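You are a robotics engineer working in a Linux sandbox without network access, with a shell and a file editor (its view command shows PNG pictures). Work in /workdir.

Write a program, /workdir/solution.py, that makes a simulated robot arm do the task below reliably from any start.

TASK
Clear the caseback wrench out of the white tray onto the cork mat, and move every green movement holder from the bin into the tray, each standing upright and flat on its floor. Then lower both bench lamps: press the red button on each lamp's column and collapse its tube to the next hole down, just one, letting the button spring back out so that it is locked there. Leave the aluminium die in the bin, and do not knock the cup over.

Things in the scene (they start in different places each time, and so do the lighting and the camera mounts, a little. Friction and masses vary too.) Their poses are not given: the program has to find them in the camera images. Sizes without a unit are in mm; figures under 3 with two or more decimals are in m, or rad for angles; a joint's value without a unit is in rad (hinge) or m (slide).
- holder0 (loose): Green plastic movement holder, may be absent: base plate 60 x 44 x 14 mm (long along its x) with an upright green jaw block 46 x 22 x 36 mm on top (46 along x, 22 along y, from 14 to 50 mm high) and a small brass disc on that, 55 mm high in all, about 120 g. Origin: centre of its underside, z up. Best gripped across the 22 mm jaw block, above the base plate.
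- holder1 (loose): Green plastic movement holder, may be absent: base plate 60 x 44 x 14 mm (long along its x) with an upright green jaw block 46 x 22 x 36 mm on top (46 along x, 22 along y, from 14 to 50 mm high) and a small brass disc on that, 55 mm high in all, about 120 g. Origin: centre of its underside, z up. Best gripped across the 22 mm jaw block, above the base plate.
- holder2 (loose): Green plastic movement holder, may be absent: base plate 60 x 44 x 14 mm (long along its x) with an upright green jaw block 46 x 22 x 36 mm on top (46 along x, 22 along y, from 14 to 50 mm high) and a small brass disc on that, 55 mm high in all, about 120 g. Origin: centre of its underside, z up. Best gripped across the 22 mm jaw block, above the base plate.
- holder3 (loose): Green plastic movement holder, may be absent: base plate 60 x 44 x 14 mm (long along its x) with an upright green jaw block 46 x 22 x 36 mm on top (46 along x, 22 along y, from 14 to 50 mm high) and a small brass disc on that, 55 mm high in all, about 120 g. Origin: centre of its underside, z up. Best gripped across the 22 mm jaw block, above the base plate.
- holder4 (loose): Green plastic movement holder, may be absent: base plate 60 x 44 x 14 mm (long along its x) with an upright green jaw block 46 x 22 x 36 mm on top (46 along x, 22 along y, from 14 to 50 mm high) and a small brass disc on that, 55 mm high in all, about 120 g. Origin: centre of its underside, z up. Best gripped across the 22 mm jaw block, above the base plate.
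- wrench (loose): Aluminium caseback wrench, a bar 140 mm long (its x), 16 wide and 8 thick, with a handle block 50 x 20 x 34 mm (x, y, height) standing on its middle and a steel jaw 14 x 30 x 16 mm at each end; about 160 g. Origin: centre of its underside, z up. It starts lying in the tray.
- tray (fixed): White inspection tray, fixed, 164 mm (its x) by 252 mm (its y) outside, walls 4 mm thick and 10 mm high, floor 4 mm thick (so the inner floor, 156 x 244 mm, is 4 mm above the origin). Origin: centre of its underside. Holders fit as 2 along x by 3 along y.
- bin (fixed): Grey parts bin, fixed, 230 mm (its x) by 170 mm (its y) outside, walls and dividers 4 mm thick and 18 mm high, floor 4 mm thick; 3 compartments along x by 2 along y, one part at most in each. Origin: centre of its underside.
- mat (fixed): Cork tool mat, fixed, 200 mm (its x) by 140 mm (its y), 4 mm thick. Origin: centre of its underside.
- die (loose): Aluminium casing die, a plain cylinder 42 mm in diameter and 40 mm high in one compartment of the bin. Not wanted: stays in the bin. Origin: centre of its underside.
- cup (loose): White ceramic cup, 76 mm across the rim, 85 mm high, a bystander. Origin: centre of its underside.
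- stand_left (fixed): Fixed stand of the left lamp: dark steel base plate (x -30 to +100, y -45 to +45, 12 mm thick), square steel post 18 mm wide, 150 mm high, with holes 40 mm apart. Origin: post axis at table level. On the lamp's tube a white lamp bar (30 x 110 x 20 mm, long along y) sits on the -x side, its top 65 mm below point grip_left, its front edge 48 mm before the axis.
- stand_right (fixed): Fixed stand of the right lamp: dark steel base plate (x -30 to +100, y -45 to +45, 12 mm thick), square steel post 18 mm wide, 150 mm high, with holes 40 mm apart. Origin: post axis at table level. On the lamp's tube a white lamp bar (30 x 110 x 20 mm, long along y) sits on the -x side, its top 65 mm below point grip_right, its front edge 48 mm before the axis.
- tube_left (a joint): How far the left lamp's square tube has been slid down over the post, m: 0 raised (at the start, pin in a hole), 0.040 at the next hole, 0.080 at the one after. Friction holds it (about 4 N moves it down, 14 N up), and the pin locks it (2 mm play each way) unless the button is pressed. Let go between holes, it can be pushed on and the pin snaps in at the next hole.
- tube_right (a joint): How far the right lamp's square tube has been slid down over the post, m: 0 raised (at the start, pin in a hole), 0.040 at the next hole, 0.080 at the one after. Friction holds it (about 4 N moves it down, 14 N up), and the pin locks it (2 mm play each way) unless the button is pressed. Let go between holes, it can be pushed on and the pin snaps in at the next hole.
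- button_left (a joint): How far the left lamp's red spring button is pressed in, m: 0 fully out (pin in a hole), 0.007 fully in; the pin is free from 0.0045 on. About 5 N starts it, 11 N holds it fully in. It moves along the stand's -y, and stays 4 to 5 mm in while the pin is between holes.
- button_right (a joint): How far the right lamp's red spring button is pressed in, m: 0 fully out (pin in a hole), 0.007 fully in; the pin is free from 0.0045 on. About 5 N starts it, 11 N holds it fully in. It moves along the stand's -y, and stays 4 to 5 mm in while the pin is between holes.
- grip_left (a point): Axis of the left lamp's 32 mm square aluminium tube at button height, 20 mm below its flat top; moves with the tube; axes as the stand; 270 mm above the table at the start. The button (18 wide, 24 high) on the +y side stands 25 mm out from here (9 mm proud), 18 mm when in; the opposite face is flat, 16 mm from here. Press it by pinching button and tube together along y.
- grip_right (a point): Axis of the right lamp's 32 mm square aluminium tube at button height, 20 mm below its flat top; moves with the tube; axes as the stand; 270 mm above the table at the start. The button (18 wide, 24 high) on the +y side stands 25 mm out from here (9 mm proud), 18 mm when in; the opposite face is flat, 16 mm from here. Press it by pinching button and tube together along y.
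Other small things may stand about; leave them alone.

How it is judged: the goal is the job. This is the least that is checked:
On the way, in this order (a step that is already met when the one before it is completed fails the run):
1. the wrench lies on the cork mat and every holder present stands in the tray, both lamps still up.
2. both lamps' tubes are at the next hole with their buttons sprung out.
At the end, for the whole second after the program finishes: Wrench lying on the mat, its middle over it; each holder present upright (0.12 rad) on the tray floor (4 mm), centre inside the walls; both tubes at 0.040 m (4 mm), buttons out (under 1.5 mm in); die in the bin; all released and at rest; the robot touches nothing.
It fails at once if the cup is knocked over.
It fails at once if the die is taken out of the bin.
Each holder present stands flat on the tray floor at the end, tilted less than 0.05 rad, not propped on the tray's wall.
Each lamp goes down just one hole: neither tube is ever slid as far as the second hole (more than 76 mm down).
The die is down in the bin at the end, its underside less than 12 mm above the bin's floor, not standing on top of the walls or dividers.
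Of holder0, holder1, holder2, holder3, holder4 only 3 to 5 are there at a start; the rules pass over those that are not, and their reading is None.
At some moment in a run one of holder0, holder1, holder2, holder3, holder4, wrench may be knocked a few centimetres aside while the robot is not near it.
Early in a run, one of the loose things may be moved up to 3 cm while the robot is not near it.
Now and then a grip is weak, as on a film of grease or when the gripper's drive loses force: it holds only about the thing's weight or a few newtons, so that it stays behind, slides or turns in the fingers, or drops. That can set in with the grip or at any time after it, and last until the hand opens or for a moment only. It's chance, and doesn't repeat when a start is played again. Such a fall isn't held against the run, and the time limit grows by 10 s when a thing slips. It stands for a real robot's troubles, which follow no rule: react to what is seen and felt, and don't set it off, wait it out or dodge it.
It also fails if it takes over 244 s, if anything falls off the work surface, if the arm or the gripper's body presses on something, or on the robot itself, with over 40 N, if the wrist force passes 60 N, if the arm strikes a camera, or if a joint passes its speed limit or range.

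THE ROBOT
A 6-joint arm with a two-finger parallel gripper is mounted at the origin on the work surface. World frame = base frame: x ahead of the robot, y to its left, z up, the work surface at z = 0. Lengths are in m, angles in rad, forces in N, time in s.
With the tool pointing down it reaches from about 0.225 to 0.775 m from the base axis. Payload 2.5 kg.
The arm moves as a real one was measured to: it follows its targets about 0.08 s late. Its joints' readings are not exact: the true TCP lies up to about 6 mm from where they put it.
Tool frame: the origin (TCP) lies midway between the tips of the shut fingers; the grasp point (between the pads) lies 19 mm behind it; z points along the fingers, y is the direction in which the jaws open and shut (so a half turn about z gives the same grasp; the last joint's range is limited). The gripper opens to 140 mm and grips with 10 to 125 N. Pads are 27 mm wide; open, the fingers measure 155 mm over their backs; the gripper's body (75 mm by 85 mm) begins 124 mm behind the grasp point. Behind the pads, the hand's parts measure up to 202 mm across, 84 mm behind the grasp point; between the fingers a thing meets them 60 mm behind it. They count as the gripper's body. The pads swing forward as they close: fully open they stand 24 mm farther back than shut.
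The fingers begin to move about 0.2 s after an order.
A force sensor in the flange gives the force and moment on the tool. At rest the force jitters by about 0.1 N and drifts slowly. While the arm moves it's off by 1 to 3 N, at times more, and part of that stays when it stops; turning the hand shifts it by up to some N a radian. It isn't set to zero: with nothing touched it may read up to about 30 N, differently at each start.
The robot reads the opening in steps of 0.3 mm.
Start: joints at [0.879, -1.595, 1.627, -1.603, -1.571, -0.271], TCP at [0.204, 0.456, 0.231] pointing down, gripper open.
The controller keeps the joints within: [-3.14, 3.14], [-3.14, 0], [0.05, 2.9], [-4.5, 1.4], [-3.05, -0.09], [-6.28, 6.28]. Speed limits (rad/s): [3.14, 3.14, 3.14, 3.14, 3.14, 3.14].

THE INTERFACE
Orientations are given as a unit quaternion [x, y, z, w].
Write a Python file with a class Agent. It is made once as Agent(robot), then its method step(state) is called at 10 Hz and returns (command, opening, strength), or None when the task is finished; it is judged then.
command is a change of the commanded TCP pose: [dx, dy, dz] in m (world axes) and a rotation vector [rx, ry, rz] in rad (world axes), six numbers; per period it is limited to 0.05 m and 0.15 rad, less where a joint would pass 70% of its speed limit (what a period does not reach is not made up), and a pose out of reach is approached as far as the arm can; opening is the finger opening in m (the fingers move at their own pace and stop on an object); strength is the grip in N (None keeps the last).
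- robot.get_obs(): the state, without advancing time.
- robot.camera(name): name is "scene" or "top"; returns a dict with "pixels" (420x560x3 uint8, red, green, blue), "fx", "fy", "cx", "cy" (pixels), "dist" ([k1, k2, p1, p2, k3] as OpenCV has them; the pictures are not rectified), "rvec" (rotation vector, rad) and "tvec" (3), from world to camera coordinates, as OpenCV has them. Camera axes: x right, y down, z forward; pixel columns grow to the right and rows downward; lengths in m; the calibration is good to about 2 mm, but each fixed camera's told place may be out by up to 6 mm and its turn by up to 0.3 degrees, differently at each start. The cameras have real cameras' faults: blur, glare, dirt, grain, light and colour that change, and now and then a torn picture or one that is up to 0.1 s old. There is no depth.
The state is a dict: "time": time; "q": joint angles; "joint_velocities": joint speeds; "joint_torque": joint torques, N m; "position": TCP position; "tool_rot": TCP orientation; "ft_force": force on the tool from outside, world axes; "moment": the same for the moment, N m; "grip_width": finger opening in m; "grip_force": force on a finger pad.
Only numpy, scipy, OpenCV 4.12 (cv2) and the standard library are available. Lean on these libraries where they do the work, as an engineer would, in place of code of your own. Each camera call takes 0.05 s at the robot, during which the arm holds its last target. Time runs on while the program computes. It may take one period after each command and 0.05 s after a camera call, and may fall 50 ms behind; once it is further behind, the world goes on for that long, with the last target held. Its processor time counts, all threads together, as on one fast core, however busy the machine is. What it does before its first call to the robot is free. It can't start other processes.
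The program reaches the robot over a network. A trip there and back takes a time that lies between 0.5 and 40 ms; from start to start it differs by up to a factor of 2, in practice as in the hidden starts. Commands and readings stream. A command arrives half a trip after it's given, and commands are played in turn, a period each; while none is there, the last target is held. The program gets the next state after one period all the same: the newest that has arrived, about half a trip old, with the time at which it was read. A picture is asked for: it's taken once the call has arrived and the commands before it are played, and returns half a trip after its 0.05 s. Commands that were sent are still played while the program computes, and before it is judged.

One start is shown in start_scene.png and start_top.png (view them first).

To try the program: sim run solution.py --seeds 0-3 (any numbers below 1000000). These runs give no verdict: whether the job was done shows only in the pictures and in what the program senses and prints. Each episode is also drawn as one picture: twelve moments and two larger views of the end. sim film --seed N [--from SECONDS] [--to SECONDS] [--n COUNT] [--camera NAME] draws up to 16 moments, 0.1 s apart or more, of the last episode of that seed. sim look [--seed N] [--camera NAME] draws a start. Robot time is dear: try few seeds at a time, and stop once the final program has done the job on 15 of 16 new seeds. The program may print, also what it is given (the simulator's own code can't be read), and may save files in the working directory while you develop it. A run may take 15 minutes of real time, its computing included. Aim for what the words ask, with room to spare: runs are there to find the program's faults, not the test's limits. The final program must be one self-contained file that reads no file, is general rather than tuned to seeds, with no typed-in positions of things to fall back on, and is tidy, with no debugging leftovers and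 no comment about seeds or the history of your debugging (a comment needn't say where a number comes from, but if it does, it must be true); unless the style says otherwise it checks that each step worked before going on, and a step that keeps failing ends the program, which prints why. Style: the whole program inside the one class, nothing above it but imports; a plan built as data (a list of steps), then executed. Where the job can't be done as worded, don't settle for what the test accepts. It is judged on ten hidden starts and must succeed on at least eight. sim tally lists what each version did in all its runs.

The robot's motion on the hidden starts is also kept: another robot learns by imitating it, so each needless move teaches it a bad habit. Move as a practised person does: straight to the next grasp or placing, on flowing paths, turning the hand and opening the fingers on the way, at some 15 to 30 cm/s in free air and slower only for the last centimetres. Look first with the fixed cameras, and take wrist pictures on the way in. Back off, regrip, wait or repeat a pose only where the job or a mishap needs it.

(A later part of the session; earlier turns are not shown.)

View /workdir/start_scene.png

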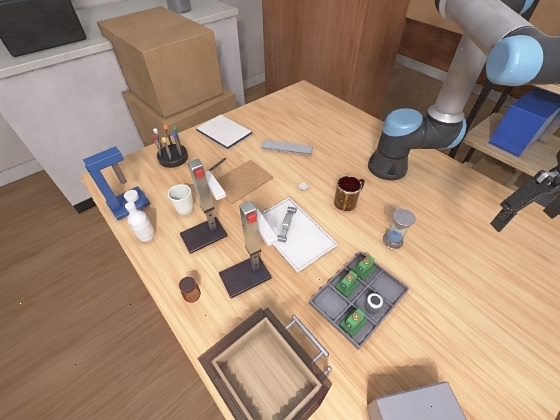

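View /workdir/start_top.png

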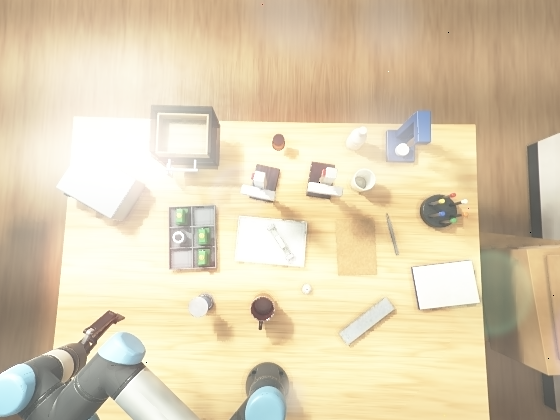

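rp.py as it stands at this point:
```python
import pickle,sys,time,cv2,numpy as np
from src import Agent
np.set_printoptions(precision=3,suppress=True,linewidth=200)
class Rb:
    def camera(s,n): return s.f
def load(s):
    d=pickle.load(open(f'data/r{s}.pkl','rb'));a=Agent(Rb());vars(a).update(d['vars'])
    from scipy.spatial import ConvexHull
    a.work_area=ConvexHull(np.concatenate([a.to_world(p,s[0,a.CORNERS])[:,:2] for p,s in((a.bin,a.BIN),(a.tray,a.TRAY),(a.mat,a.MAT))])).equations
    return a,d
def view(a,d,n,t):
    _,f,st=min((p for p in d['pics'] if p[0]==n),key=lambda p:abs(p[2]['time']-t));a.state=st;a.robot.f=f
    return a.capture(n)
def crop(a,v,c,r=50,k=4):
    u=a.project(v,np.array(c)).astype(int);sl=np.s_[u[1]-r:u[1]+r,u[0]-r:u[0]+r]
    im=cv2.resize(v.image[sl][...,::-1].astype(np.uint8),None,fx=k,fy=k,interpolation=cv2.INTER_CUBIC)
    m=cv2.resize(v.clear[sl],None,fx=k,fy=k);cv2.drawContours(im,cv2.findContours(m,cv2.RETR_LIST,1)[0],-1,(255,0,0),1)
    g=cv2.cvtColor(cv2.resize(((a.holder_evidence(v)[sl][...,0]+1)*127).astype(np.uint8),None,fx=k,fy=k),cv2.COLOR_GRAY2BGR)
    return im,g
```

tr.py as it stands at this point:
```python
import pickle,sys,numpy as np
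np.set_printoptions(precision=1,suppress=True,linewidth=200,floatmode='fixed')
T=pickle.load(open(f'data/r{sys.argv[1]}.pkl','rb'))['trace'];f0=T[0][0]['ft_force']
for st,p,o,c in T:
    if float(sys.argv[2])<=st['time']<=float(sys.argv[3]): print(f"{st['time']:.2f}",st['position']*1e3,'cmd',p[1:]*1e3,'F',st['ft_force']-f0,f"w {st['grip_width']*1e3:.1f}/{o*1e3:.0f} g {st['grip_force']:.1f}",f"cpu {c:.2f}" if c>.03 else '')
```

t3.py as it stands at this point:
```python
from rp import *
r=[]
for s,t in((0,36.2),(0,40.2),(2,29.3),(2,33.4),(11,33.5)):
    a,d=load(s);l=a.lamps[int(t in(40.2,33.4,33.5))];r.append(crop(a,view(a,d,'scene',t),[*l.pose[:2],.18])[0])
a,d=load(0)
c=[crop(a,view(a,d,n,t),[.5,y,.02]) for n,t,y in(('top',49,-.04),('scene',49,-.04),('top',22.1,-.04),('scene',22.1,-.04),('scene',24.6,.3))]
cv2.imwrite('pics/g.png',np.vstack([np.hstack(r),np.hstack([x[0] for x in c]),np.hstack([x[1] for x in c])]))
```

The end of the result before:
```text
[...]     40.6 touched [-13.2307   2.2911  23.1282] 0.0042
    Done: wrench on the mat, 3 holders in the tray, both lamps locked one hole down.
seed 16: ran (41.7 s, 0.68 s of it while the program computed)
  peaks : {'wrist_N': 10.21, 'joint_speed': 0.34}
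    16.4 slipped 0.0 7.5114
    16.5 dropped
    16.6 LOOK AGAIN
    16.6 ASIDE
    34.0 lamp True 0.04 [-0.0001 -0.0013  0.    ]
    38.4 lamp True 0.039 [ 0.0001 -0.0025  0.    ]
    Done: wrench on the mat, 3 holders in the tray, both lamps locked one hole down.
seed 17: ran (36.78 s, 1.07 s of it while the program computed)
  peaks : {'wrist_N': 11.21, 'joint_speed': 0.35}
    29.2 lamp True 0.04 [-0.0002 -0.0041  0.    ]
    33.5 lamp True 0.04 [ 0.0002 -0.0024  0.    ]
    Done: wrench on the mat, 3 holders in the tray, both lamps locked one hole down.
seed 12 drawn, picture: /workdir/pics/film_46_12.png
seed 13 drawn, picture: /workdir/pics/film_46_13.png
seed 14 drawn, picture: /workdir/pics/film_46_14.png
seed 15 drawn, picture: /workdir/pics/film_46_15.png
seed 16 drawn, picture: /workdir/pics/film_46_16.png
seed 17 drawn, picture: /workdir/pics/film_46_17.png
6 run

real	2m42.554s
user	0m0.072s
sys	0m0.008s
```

```bash
cd /workdir; cat > fin.py <<'E'
from rp import *
o=[]
for s in sys.argv[1:]:
    a,d=load(s);r=[]
    for n,c,(w,h) in(('top',[.56,-.02,0],(128,62)),('scene',[.56,0.02,.06],(128,105))):
        v=view(a,d,n,999);u=a.project(v,np.array(c)).astype(int)
        r.append(cv2.resize(v.image[u[1]-h:u[1]+h,u[0]-w:u[0]+w,::-1].astype(np.uint8),None,fx=2,fy=2,interpolation=cv2.INTER_CUBIC))
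    o.append(cv2.putText(np.vstack(r),s,(5,25),0,.9,(0,0,255),2))
    print(s,[(1e3*a.to_local(a.tray,h.position))[:2].round().tolist() for h in a.holders])
while len(o)%4:o.append(0*o[0])
cv2.imwrite('pics/g.png',np.vstack([np.hstack(o[i:i+4]) for i in range(0,len(o),4)]))
E
python3 fin.py 12 13 14 15 16 17; python3 tr.py 14 16.2 19.8; grep -A22 '16.4 slipped' data/log16.txt; python3 tr.py 16 16 19.5; python3 tr.py 13 21.5 37
```

View /workdir/pics/g.png

```text
12 [[34.0, 73.0], [-36.0, 72.0], [-3.0, 9.0], [47.0, -57.0]]
13 [[-1.0, -68.0], [-1.0, -1.0], [-2.0, 71.0]]
14 [[-35.0, 69.0], [34.0, 71.0], [34.0, -0.0], [-43.0, 19.0], [1.0, -65.0]]
15 [[-1.0, -70.0], [-2.0, -1.0], [-1.0, 70.0]]
16 [[-3.0, -69.0], [-2.0, -2.0], [-2.0, 70.0]]
17 [[1.0, -1.0], [-1.0, 70.0], [1.0, -67.0]]
16.20 [513.1 254.7  39.3] cmd [254.7  31.7] F [-0.1  0.8 -0.1] w 60.0/60 g 0.0 
16.30 [513.1 254.7  35.0] cmd [254.7  28.2] F [ 0.2  0.8 -0.7] w 60.0/60 g 0.0 
16.40 [513.0 254.7  30.9] cmd [254.7  26.0] F [ 0.0  0.2 -0.6] w 60.0/60 g 0.0 
16.50 [513.0 254.7  27.7] cmd [254.7  26.0] F [-0.7 -0.1 -0.0] w 60.0/0 g 0.0 
16.60 [513.0 254.7  26.1] cmd [254.7  26.0] F [-0.4  1.0 -0.2] w 60.0/0 g 0.0 cpu 0.30
17.11 [513.1 254.6  26.0] cmd [254.7  26.0] F [-0.7 -0.1  1.1] w 21.4/0 g 18.0 
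17.21 [513.1 254.6  26.0] cmd [254.7  30.6] F [-0.5 -0.2  0.8] w 21.4/0 g 18.0 
17.31 [512.8 254.6  27.2] cmd [254.7  43.7] F [-0.5  0.9 -2.6] w 21.4/0 g 17.4 
17.41 [512.7 254.6  34.0] cmd [248.2  56.2] F [-0.2  1.4 -2.1] w 21.4/0 g 15.5 
17.51 [513.2 252.7  46.5] cmd [228.4  62.6] F [-0.0  2.1 -1.4] w 21.4/0 g 15.6 
17.61 [514.4 242.6  57.4] cmd [201.0  64.0] F [-0.8  1.8 -2.0] w 21.4/0 g 15.7 
17.71 [516.5 221.2  62.7] cmd [173.3  63.8] F [-0.8  2.8 -0.4] w 21.4/0 g 15.7 
17.81 [519.0 194.2  63.8] cmd [145.5  63.4] F [-2.0  2.4 -1.3] w 21.4/0 g 15.7 
17.91 [521.6 166.4  63.6] cmd [117.8  62.8] F [-1.8  1.2  0.2] w 21.4/0 g 15.7 
18.01 [524.2 138.7  63.2] cmd [90.1 62.1] F [-0.2  0.4 -1.7] w 21.4/0 g 15.7 
18.11 [526.8 111.0  62.5] cmd [62.4 61.3] F [ 1.9  1.4 -1.6] w 21.4/0 g 15.7 
18.21 [529.4  83.3  61.8] cmd [34.7 60.5] F [ 0.7  0.9 -1.6] w 21.4/0 g 15.7 
18.31 [532.1  55.6  61.0] cmd [ 7.0 59.3] F [-0.9  0.1 -1.2] w 21.4/0 g 15.7 
18.41 [534.7  27.9  60.1] cmd [-18.2  55.7] F [-0.3 -1.2 -2.6] w 21.4/0 g 15.7 
18.51 [537.3   0.9  58.2] cmd [-33.1  48.3] F [-0.1  0.9 -0.7] w 21.4/0 g 15.7 
18.61 [539.3 -21.3  53.6] cmd [-35.8  40.9] F [-0.9  0.2 -1.7] w 21.4/0 g 15.7 
18.71 [540.2 -33.1  46.3] cmd [-35.8  36.4] F [ 0.1 -0.7 -1.5] w 21.4/0 g 15.7 
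18.81 [540.3 -35.7  39.8] cmd [-35.8  31.9] F [-0.2  1.3 -1.9] w 21.4/0 g 15.7 
18.91 [540.2 -36.0  35.4] cmd [-35.9  36.2] F [-12.1   2.2  19.3] w 21.4/0 g 17.8 
19.01 [540.0 -35.9  34.0] cmd [-35.9  36.2] F [-0.3  0.4 -1.7] w 21.4/0 g 16.2 
19.11 [539.8 -35.9  35.9] cmd [-35.9  36.2] F [-0.0  0.2 -1.7] w 21.4/47 g 16.2 
19.21 [539.7 -35.9  36.1] cmd [-35.9  36.2] F [ 0.0  0.5 -2.1] w 21.4/47 g 16.2 cpu 0.24
19.69 [539.8 -35.9  36.2] cmd [-35.9  40.6] F [ 0.2  1.1 -0.3] w 47.5/47 g 0.0 
19.79 [539.6 -35.9  37.5] cmd [-35.9  53.0] F [-1.0  0.6 -0.9] w 47.5/47 g 0.0 
    16.4 slipped 0.0 7.5114
    16.5 dropped
    16.6 LOOK AGAIN
    16.6 survey 
          [ 83. 258.   4.] yaw 0.12 up 1.00 q 0.76 br 0.50 seen 1.7 False 
          [  6. 242.   4.] yaw 0.15 up 1.00 q 0.74 br 0.17 seen 1.0 False 
          [ -3. -70.   4.] yaw -0.00 up 1.00 q 0.66 br 0.39 seen 1.9 True
    16.6 ASIDE
    18.3 survey 
          [ 83. 258.   4.] yaw 0.10 up 1.00 q 0.77 br 0.52 seen 2.0 False 
          [  6. 243.   4.] yaw 0.15 up 1.00 q 0.76 br 0.53 seen 2.0 False 
          [ -3. -70.   4.] yaw -0.00 up 1.00 q 0.66 br 0.39 seen 1.9 True
    19.5 glance [ 0.0008 -0.0001  0.    ] 0.7496 1.0
    21.3 survey 
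          [ 83. 258.   4.] yaw 0.11 up 1.00 q 0.76 br 0.50 seen 1.6 False 
          [ -3. -70.   4.] yaw -0.01 up 1.00 q 0.66 br 0.39 seen 1.9 True
    21.3 wrench [ 0.476 -0.309  0.08 ] [ 0.474 -0.303  0.08 ] 0.2496
    21.7 grip 0.0214 16.8649 0.066
    23.9 survey 
          [ 83. 258.   4.] yaw 0.11 up 1.00 q 0.76 br 0.52 seen 2.0 False 
          [ -3. -70.   4.] yaw -0.01 up 1.00 q 0.66 br 0.39 seen 1.9 True 
          [0. 0. 4.] yaw 0.00 up 1.00 q 0.50 br 0.40 seen 0.0 True
    23.9 STEP fill_tray
16.09 [516.8 225.8  27.2] cmd [225.8  43.2] F [-2.6  0.6 -1.1] w 21.4/0 g 18.0 
16.19 [516.6 225.7  33.8] cmd [220.0  55.8] F [-3.2  1.2 -1.6] w 21.4/0 g 18.0 
16.29 [516.8 224.0  46.1] cmd [201.4  62.5] F [-3.3  2.4 -1.6] w 21.7/0 g 11.4 
16.39 [516.4 214.7  57.1] cmd [200.9  72.1] F [-1.6  3.3  0.6] w 21.4/0 g 7.5 
16.49 [515.3 202.5  65.0] cmd [200.9  72.1] F [-2.2 -0.6 -0.6] w 0.8/47 g 0.0 
16.59 [515.5 200.9  71.7] cmd [200.9  72.1] F [-2.6  0.2  0.7] w 0.0/47 g 0.0 cpu 0.18
17.01 [515.1 200.8  72.1] cmd [200.8  76.2] F [-2.8  0.8  0.1] w 47.5/47 g 0.0 
17.11 [515.0 200.8  73.3] cmd [194.3  83.4] F [-2.7  1.0 -0.7] w 47.5/47 g 0.0 
17.21 [514.8 198.7  78.1] cmd [177.6  90.0] F [-2.9  1.8 -0.0] w 47.5/47 g 0.0 
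17.31 [514.3 189.5  85.0] cmd [153.7  97.4] F [-2.9  2.4 -0.2] w 47.5/47 g 0.0 
17.41 [512.9 171.2  91.9] cmd [128.4 104.5] F [-2.7  2.1 -0.3] w 47.5/47 g 0.0 
17.51 [511.2 147.3  99.1] cmd [103.1 111.7] F [-2.2  1.3 -0.3] w 47.5/47 g 0.0 
17.61 [509.3 122.1 106.3] cmd [ 77.8 118.9] F [-3.0  1.6  0.2] w 47.5/47 g 0.0 
17.71 [507.4  96.8 113.5] cmd [ 52.5 126.0] F [-2.2  2.5 -0.4] w 47.5/47 g 0.0 
17.81 [505.4  71.4 120.7] cmd [ 27.2 133.2] F [-2.3  1.1  0.4] w 47.5/47 g 0.0 
17.91 [503.4  46.1 127.8] cmd [  2.2 140.2] F [-2.9  1.6  1.0] w 47.5/47 g 0.0 
18.01 [501.5  21.0 135.0] cmd [-16.9 145.7] F [-3.5  0.4  0.1] w 47.5/47 g 0.0 
18.11 [499.7  -2.2 141.5] cmd [-28.3 148.9] F [-4.5  0.7  0.4] w 47.5/47 g 0.0 
18.21 [498.3 -19.3 146.4] cmd [-32.3 150.0] F [-2.3  0.7 -0.3] w 47.5/47 g 0.0 
18.31 [497.5 -28.9 149.1] cmd [-27.9 148.8] F [-2.9  1.1  0.2] w 47.5/47 g 0.0 cpu 0.19
18.73 [497.3 -30.9 149.7] cmd [-15.4 145.3] F [-3.1  0.8 -0.7] w 47.5/47 g 0.0 
18.83 [497.8 -24.4 147.8] cmd [  5.6 139.5] F [-3.1  0.2 -0.2] w 47.5/66 g 0.0 
18.93 [498.9  -9.8 143.8] cmd [ 32.1 132.3] F [-3.5 -0.3  2.0] w 47.5/66 g 0.0 
19.03 [500.5  12.3 137.7] cmd [ 58.6 124.9] F [-2.4  0.9 -1.9] w 47.5/66 g 0.0 
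19.13 [502.2  38.5 130.5] cmd [ 85.2 117.6] F [-3.0  1.1  0.1] w 65.6/66 g 0.0 
19.23 [504.0  65.1 123.2] cmd [111.7 110.3] F [-2.3 -0.3 -0.4] w 65.9/66 g 0.0 
19.33 [505.7  91.7 115.8] cmd [138.3 102.9] F [-3.4  0.2 -0.4] w 65.9/66 g 0.0 
19.43 [507.5 118.2 108.5] cmd [164.8  95.5] F [-2.0  2.4  0.9] w 65.9/66 g 0.0 
21.51 [416.5 352.4  26.2] cmd [352.3  26.0] F [3.2 2.2 0.8] w 21.4/0 g 15.9 
21.61 [416.5 352.4  26.2] cmd [352.3  30.5] F [3.0 2.4 2.4] w 21.4/0 g 16.1 
21.71 [416.1 352.2  27.3] cmd [352.3  43.6] F [ 2.6  1.8 -1.1] w 21.4/0 g 15.9 
21.81 [416.0 352.1  34.0] cmd [347.0  61.3] F [ 3.5  1.9 -2.3] w 21.4/0 g 15.9 
21.91 [416.6 350.5  48.0] cmd [329.2  74.7] F [ 1.9  2.7 -1.9] w 21.4/0 g 15.9 
22.01 [419.9 341.9  64.3] cmd [303.6  80.2] F [2.8 3.3 0.2] w 21.4/0 g 15.9 
22.11 [426.4 322.6  75.6] cmd [277.3  80.3] F [ 3.7  1.4 -0.4] w 21.4/0 g 15.9 
22.21 [434.8 297.2  80.0] cmd [251.1  77.8] F [ 4.4  2.2 -0.4] w 21.4/0 g 15.9 
22.31 [443.3 270.9  79.6] cmd [224.9  74.6] F [2.8 1.5 0.5] w 21.4/0 g 15.9 
22.41 [451.9 244.7  77.0] cmd [198.8  71.5] F [ 2.0  2.9 -0.5] w 21.4/0 g 15.9 
22.51 [460.4 218.5  73.8] cmd [172.6  68.3] F [2.1 3.7 0.4] w 21.4/0 g 15.9 
22.61 [468.9 192.4  70.6] cmd [146.5  65.1] F [ 2.5  2.3 -0.4] w 21.4/0 g 15.9 
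22.71 [477.5 166.3  67.5] cmd [120.3  61.9] F [ 4.2  3.8 -1.6] w 21.4/0 g 15.9 
22.81 [486.0 140.1  64.3] cmd [94.6 58.5] F [ 2.3  2.7 -1.3] w 21.4/0 g 15.9 
22.91 [494.6 114.1  61.0] cmd [75.2 54.9] F [ 2.7  1.3 -1.4] w 21.4/0 g 15.9 
23.01 [502.3  90.2  57.5] cmd [65.4 48.5] F [ 2.8  1.8 -1.2] w 21.4/0 g 15.9 
23.11 [507.8  73.3  53.1] cmd [63.8 40.8] F [ 4.5  1.8 -1.1] w 21.4/0 g 15.9 
23.21 [510.3  65.4  46.4] cmd [63.7 36.3] F [ 2.9  1.8 -0.6] w 21.4/0 g 15.9 
23.31 [510.7  63.8  39.8] cmd [63.7 31.9] F [ 2.0  2.0 -1.2] w 21.4/0 g 15.9 
23.41 [510.8  63.6  35.1] cmd [63.7 28.2] F [ 2.5  2.1 -1.4] w 21.4/0 g 15.9 
23.51 [510.8  63.7  31.0] cmd [63.7 26.0] F [ 2.5  2.6 -0.5] w 21.4/0 g 15.9 
23.61 [510.7  63.7  27.7] cmd [63.7 26.0] F [ 2.4  1.9 -0.7] w 21.4/47 g 15.9 
23.71 [510.7  63.7  26.2] cmd [63.7 26.0] F [-2.6  2.6  9.0] w 21.4/47 g 17.1 cpu 0.11
23.92 [510.9  63.7  26.0] cmd [63.7 30.4] F [1.8 1.7 0.6] w 45.3/47 g 0.0 
24.02 [510.7  63.7  27.3] cmd [63.7 43.1] F [ 2.9  1.6 -0.5] w 47.5/47 g 0.0 
24.12 [510.6  63.7  33.9] cmd [63.4 64.4] F [ 2.2  2.3 -1.3] w 47.5/75 g 0.0 
24.22 [510.7  63.6  48.6] cmd [56.7 90.0] F [ 1.3  2.2 -1.2] w 47.5/75 g 0.0 
24.32 [512.5  61.4  70.8] cmd [ 43.5 111.9] F [ 3.0  3.5 -0.6] w 47.5/75 g 0.0 
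24.42 [518.8  53.1  95.2] cmd [ 28.7 132.4] F [2.1 2.5 0.7] w 69.8/75 g 0.0 
24.52 [528.0  39.8 117.0] cmd [ 13.9 152.8] F [ 1.8  2.1 -0.5] w 75.1/75 g 0.0 
24.62 [538.2  25.1 137.4] cmd [ -0.9 173.3] F [ 2.4  2.0 -2.3] w 75.1/75 g 0.0 
24.72 [548.6  10.3 157.9] cmd [-15.7 193.7] F [ 2.7  0.8 -0.2] w 75.1/75 g 0.0 
24.82 [558.9  -4.5 178.3] cmd [-30.5 214.2] F [1.9 1.5 0.8] w 75.1/75 g 0.0 
24.92 [569.2 -19.3 198.8] cmd [-45.3 234.6] F [3.5 4.4 1.2] w 75.1/75 g 0.0 
25.02 [579.6 -34.1 219.3] cmd [-60.1 255.1] F [2.1 3.3 0.2] w 75.1/75 g 0.0 
25.12 [590.0 -48.9 239.8] cmd [-74.9 275.5] F [2.9 3.7 1.2] w 75.1/75 g 0.0 
25.22 [600.3 -63.7 260.2] cmd [-89.7 295.9] F [1.8 2.3 0.4] w 75.1/75 g 0.0 
25.32 [610.7 -78.5 280.7] cmd [-107.8  311.5] F [2.1 3.1 0.3] w 75.1/75 g 0.0 
25.42 [621.9 -94.4 299.9] cmd [-129.3  318.7] F [1.7 2.1 0.1] w 75.1/75 g 0.0 
25.52 [ 635.3 -113.3  313.5] cmd [-151.4  320.0] F [1.1 0.6 1.4] w 75.1/75 g 0.0 
25.62 [ 650.2 -134.7  319.3] cmd [-168.9  320.0] F [ 2.1  1.2 -0.9] w 75.1/75 g 0.0 
25.72 [ 664.5 -155.5  320.2] cmd [-179.3  320.0] F [ 1.9  3.0 -0.5] w 75.1/75 g 0.0 
25.82 [ 675.2 -171.2  319.8] cmd [-182.9  320.0] F [3.3 1.1 1.2] w 75.1/75 g 0.0 
25.92 [ 681.3 -180.1  319.6] cmd [-182.8  316.1] F [ 2.2  2.2 -0.4] w 75.1/75 g 0.0 cpu 0.15
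26.12 [ 683.6 -183.0  318.7] cmd [-182.6  304.6] F [ 1.5  2.1 -0.2] w 75.1/75 g 0.0 
26.23 [ 683.8 -182.8  313.0] cmd [-182.1  285.4] F [3.0 1.7 0.6] w 75.1/75 g 0.0 
26.32 [ 683.9 -182.7  299.7] cmd [-181.7  266.3] F [3.3 2.5 1.9] w 75.1/75 g 0.0 
26.43 [ 683.8 -182.1  280.9] cmd [-181.4  255.0] F [1.2 2.5 0.7] w 75.1/75 g 0.0 
26.52 [ 683.5 -181.5  263.9] cmd [-181.3  251.1] F [2.8 2.3 0.3] w 75.1/75 g 0.0 
26.62 [ 683.3 -181.2  254.3] cmd [-181.2  249.0] F [ 1.9  1.9 -0.2] w 75.1/75 g 0.0 
26.73 [ 683.4 -181.2  250.6] cmd [-181.2  249.0] F [2.1 2.0 0.2] w 75.1/20 g 0.0 
26.82 [ 683.5 -181.2  249.1] cmd [-181.2  249.0] F [ 2.3  2.4 -0.0] w 75.1/20 g 0.0 
26.93 [ 683.5 -181.2  249.0] cmd [-181.2  249.0] F [2.0 2.7 0.6] w 75.1/20 g 0.0 
27.02 [ 683.5 -181.2  249.0] cmd [-181.2  249.0] F [2.1 2.7 0.4] w 52.5/20 g 0.0 
27.12 [ 683.6 -182.6  249.3] cmd [-182.8  249.0] F [  4.0 -10.7   1.1] w 34.2/20 g 16.7 
27.23 [ 683.6 -183.2  249.4] cmd [-183.7  249.0] F [ 3.7 -4.5  2.5] w 33.9/20 g 16.5 
27.32 [ 683.6 -183.4  249.3] cmd [-183.7  246.9] F [2.5 2.2 3.4] w 33.9/20 g 16.4 
27.43 [ 683.6 -183.5  248.8] cmd [-183.7  243.8] F [1.6 4.0 5.7] w 33.9/20 g 16.4 
27.52 [ 683.6 -183.5  246.6] cmd [-183.6  239.6] F [1.0 4.1 5.5] w 33.9/20 g 16.4 
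27.62 [ 683.6 -183.5  243.3] cmd [-183.6  235.4] F [0.7 3.4 6.0] w 33.9/20 g 16.5 
27.73 [ 683.6 -183.4  239.1] cmd [-183.6  231.1] F [0.7 3.6 6.3] w 33.9/20 g 16.5 
27.82 [ 683.6 -183.4  234.9] cmd [-183.5  226.9] F [1.9 2.6 5.7] w 33.9/20 g 16.5 
27.93 [ 683.6 -183.4  230.7] cmd [-183.5  222.6] F [1.5 4.1 5.7] w 33.9/20 g 16.5 
28.02 [ 683.7 -183.4  226.4] cmd [-183.5  218.4] F [1.2 3.8 5.5] w 33.9/20 g 16.5 
28.12 [ 683.7 -183.4  222.2] cmd [-183.4  214.2] F [1.8 1.8 5.6] w 33.9/20 g 16.5 
28.23 [ 683.7 -183.3  217.9] cmd [-183.4  211.1] F [2.2 2.2 5.7] w 33.9/20 g 16.6 
28.32 [ 683.7 -183.4  214.1] cmd [-183.4  209.0] F [2.3 2.4 5.2] w 33.9/20 g 16.6 
28.43 [ 683.7 -183.4  211.2] cmd [-183.4  209.0] F [2.0 1.5 4.7] w 33.9/44 g 16.6 
28.52 [ 683.7 -183.4  209.6] cmd [-183.4  209.0] F [2.8 2.5 4.3] w 33.9/44 g 16.5 
28.62 [ 683.7 -183.4  209.5] cmd [-183.4  209.0] F [2.6 2.5 4.4] w 33.9/44 g 16.6 
28.73 [ 683.7 -182.4  208.9] cmd [-183.4  209.0] F [3.6 7.2 0.2] w 43.9/44 g 2.7 
28.82 [ 683.7 -182.5  208.9] cmd [-183.4  209.0] F [3.6 7.4 0.1] w 43.9/75 g 2.7 
28.93 [ 683.7 -182.5  208.8] cmd [-183.4  209.0] F [3.6 7.3 0.0] w 43.9/75 g 2.7 
29.07 [ 683.6 -182.9  208.9] cmd [-183.4  209.0] F [2.5 1.6 0.5] w 53.9/75 g 0.0 
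29.18 [ 683.5 -183.4  209.0] cmd [-183.4  213.5] F [2.3 1.8 0.5] w 74.5/75 g 0.0 
29.27 [ 683.4 -183.3  210.3] cmd [-183.4  226.4] F [ 2.4  1.6 -1.3] w 75.1/75 g 0.0 
29.38 [ 683.3 -183.3  216.9] cmd [-183.4  247.9] F [ 2.5  2.2 -2.4] w 75.1/75 g 0.0 
29.48 [ 683.4 -183.3  231.9] cmd [-180.1  267.1] F [ 2.5  1.8 -1.4] w 75.1/75 g 0.0 
29.57 [ 683.6 -182.5  252.5] cmd [-163.8  282.2] F [1.0 1.1 1.0] w 75.1/75 g 0.0 
29.68 [ 683.5 -175.6  270.6] cmd [-138.5  292.8] F [1.8 0.0 0.1] w 75.1/75 g 0.0 
29.77 [ 683.2 -157.4  284.5] cmd [-112.1  300.4] F [1.5 2.3 1.8] w 75.1/75 g 0.0 
29.88 [ 682.7 -132.1  294.5] cmd [-85.6 307.9] F [3.7 2.9 0.3] w 75.1/75 g 0.0 
29.98 [ 682.1 -105.6  302.3] cmd [-58.8 314.1] F [1.1 2.0 2.0] w 75.1/75 g 0.0 
30.07 [681.6 -79.0 309.4] cmd [-31.6 318.2] F [ 1.2  0.8 -0.9] w 75.1/75 g 0.0 
30.18 [681.0 -52.1 315.2] cmd [ -4.2 319.9] F [3.0 1.9 0.8] w 75.1/75 g 0.0 
30.27 [680.4 -24.9 318.6] cmd [ 22.1 317.7] F [2.8 2.4 1.2] w 75.1/75 g 0.0 
30.38 [679.9   2.2 319.3] cmd [ 38.9 308.6] F [ 2.8  1.9 -0.2] w 75.1/75 g 0.0 
30.48 [679.4  25.8 315.4] cmd [ 43.7 292.4] F [2.5 2.5 0.6] w 75.1/75 g 0.0 
30.57 [679.2  39.6 304.6] cmd [ 43.7 270.7] F [2.9 3.4 0.6] w 75.1/75 g 0.0 
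30.68 [679.1  43.6 287.0] cmd [ 43.7 256.6] F [2.2 2.6 0.9] w 75.1/75 g 0.0 
30.77 [678.7  43.8 267.6] cmd [ 43.7 251.2] F [ 2.0  1.1 -0.7] w 75.1/75 g 0.0 
30.88 [678.5  43.8 255.5] cmd [ 43.7 249.0] F [ 2.2  2.5 -1.2] w 75.1/75 g 0.0 
30.98 [678.6  43.7 250.7] cmd [ 43.7 249.0] F [2.3 2.2 0.3] w 75.1/20 g 0.0 
31.07 [678.7  43.7 249.1] cmd [ 43.7 249.0] F [2.8 1.4 0.7] w 75.1/20 g 0.0 
31.18 [678.8  43.7 249.0] cmd [ 43.7 249.0] F [2.4 2.0 1.0] w 75.1/20 g 0.0 
31.27 [678.8  43.7 249.0] cmd [ 43.7 249.0] F [2.6 2.1 0.9] w 52.5/20 g 0.0 
31.38 [679.0  44.7 249.4] cmd [ 44.5 249.0] F [4.0 8.3 4.2] w 33.6/20 g 20.4 
31.48 [679.0  44.8 249.4] cmd [ 44.9 249.0] F [3.7 5.2 3.7] w 33.6/20 g 20.7 
31.57 [679.0  44.9 249.4] cmd [ 44.9 246.9] F [2.9 1.9 3.4] w 33.6/20 g 21.2 
31.68 [679.0  44.9 248.8] cmd [ 44.9 243.8] F [2.7 1.0 5.6] w 33.6/20 g 21.5 
31.77 [679.0  44.9 246.6] cmd [ 44.9 239.6] F [3.0 1.6 4.8] w 33.6/20 g 21.5 
31.88 [679.0  44.9 243.3] cmd [ 44.9 235.4] F [1.2 1.1 6.0] w 33.6/20 g 21.6 
31.98 [679.1  44.9 239.2] cmd [ 44.9 231.1] F [2.6 1.6 5.5] w 33.6/20 g 21.6 
32.08 [679.1  44.9 234.9] cmd [ 44.9 226.9] F [2.7 1.7 5.1] w 33.6/20 g 21.6 
32.17 [679.1  44.9 230.7] cmd [ 44.9 222.6] F [2.8 1.8 5.3] w 33.6/20 g 21.6 
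32.27 [679.1  44.9 226.5] cmd [ 44.9 218.4] F [3.2 1.9 6.5] w 33.6/20 g 21.6 
32.38 [679.1  44.9 222.2] cmd [ 44.9 214.2] F [2.8 1.7 5.2] w 33.6/20 g 21.6 
32.48 [679.1  44.9 218.0] cmd [ 44.9 211.1] F [2.9 1.4 5.1] w 33.6/20 g 21.7 
32.58 [679.1  44.9 214.1] cmd [ 44.9 209.0] F [3.0 1.5 5.7] w 33.6/20 g 21.6 
32.67 [679.2  44.9 211.3] cmd [ 44.9 209.0] F [3.5 1.7 5.1] w 33.6/44 g 21.6 
32.77 [679.2  44.9 209.7] cmd [ 44.9 209.0] F [4.1 1.4 4.4] w 33.6/44 g 21.6 
32.88 [679.2  44.9 209.5] cmd [ 44.9 209.0] F [4.1 1.2 4.0] w 33.6/44 g 21.6 
32.98 [679.0  45.8 208.9] cmd [ 44.9 209.0] F [ 5.0  7.3 -0.1] w 43.9/44 g 2.8 
33.08 [679.0  45.8 208.9] cmd [ 44.9 209.0] F [ 5.4  7.1 -0.1] w 43.9/75 g 2.8 
33.17 [679.0  45.8 208.9] cmd [ 44.9 209.0] F [ 5.3  7.3 -0.3] w 43.9/75 g 2.8 
33.33 [678.8  45.3 208.9] cmd [ 44.9 209.0] F [2.2 1.6 0.4] w 55.9/75 g 0.0 
33.43 [678.8  45.0 209.0] cmd [ 44.9 213.4] F [2.4 1.7 0.4] w 74.8/75 g 0.0 
33.53 [678.7  44.9 210.2] cmd [ 44.9 226.2] F [ 3.1  1.5 -1.2] w 75.1/75 g 0.0 
33.63 [678.6  45.0 216.8] cmd [ 44.9 247.1] F [ 2.6  1.8 -2.6] w 75.1/75 g 0.0 
33.73 [678.7  45.0 231.6] cmd [ 47.0 264.1] F [ 3.7  2.7 -1.7] w 75.1/75 g 0.0 
33.83 [678.5  45.5 251.1] cmd [ 58.7 274.4] F [2.6 1.5 0.7] w 75.1/75 g 0.0 
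33.93 [675.0  50.3 266.2] cmd [ 78.9 279.3] F [2.9 1.1 1.3] w 75.1/75 g 0.0 
34.03 [665.0  64.0 275.2] cmd [101.0 280.0] F [3.5 1.0 1.2] w 75.1/75 g 0.0 
34.13 [650.2  84.4 279.2] cmd [123.1 280.0] F [5.1 1.4 2.8] w 75.1/75 g 0.0 
34.23 [634.1 106.5 280.1] cmd [145.1 280.0] F [3.2 0.8 0.2] w 75.1/75 g 0.0 
34.33 [617.8 128.7 280.1] cmd [167.2 280.0] F [1.9 0.3 1.1] w 75.1/75 g 0.0 
34.43 [601.6 150.8 280.1] cmd [189.3 280.0] F [2.3 2.1 1.1] w 75.1/75 g 0.0 
34.53 [585.5 172.9 280.1] cmd [211.4 280.0] F [1.6 3.0 0.3] w 75.1/75 g 0.0 
34.63 [569.3 195.0 280.1] cmd [233.5 280.0] F [ 3.4  2.3 -0.3] w 75.1/75 g 0.0 
34.73 [553.1 217.1 280.1] cmd [255.6 280.0] F [2.4 1.5 0.4] w 75.1/75 g 0.0 
34.83 [536.9 239.2 280.1] cmd [277.6 280.0] F [ 2.5  1.0 -1.2] w 75.1/75 g 0.0 
34.93 [520.8 261.2 280.0] cmd [294.9 280.0] F [3.1 1.8 1.2] w 75.1/75 g 0.0 
35.03 [505.7 281.7 280.1] cmd [305.3 280.0] F [2.9 2.7 0.9] w 75.1/75 g 0.0 
35.13 [494.3 297.2 280.1] cmd [308.9 280.0] F [2.7 3.2 1.0] w 75.1/75 g 0.0 
35.23 [487.9 305.8 280.1] cmd [308.9 280.0] F [1.6 3.3 0.5] w 75.1/75 g 0.0 cpu 0.14
```

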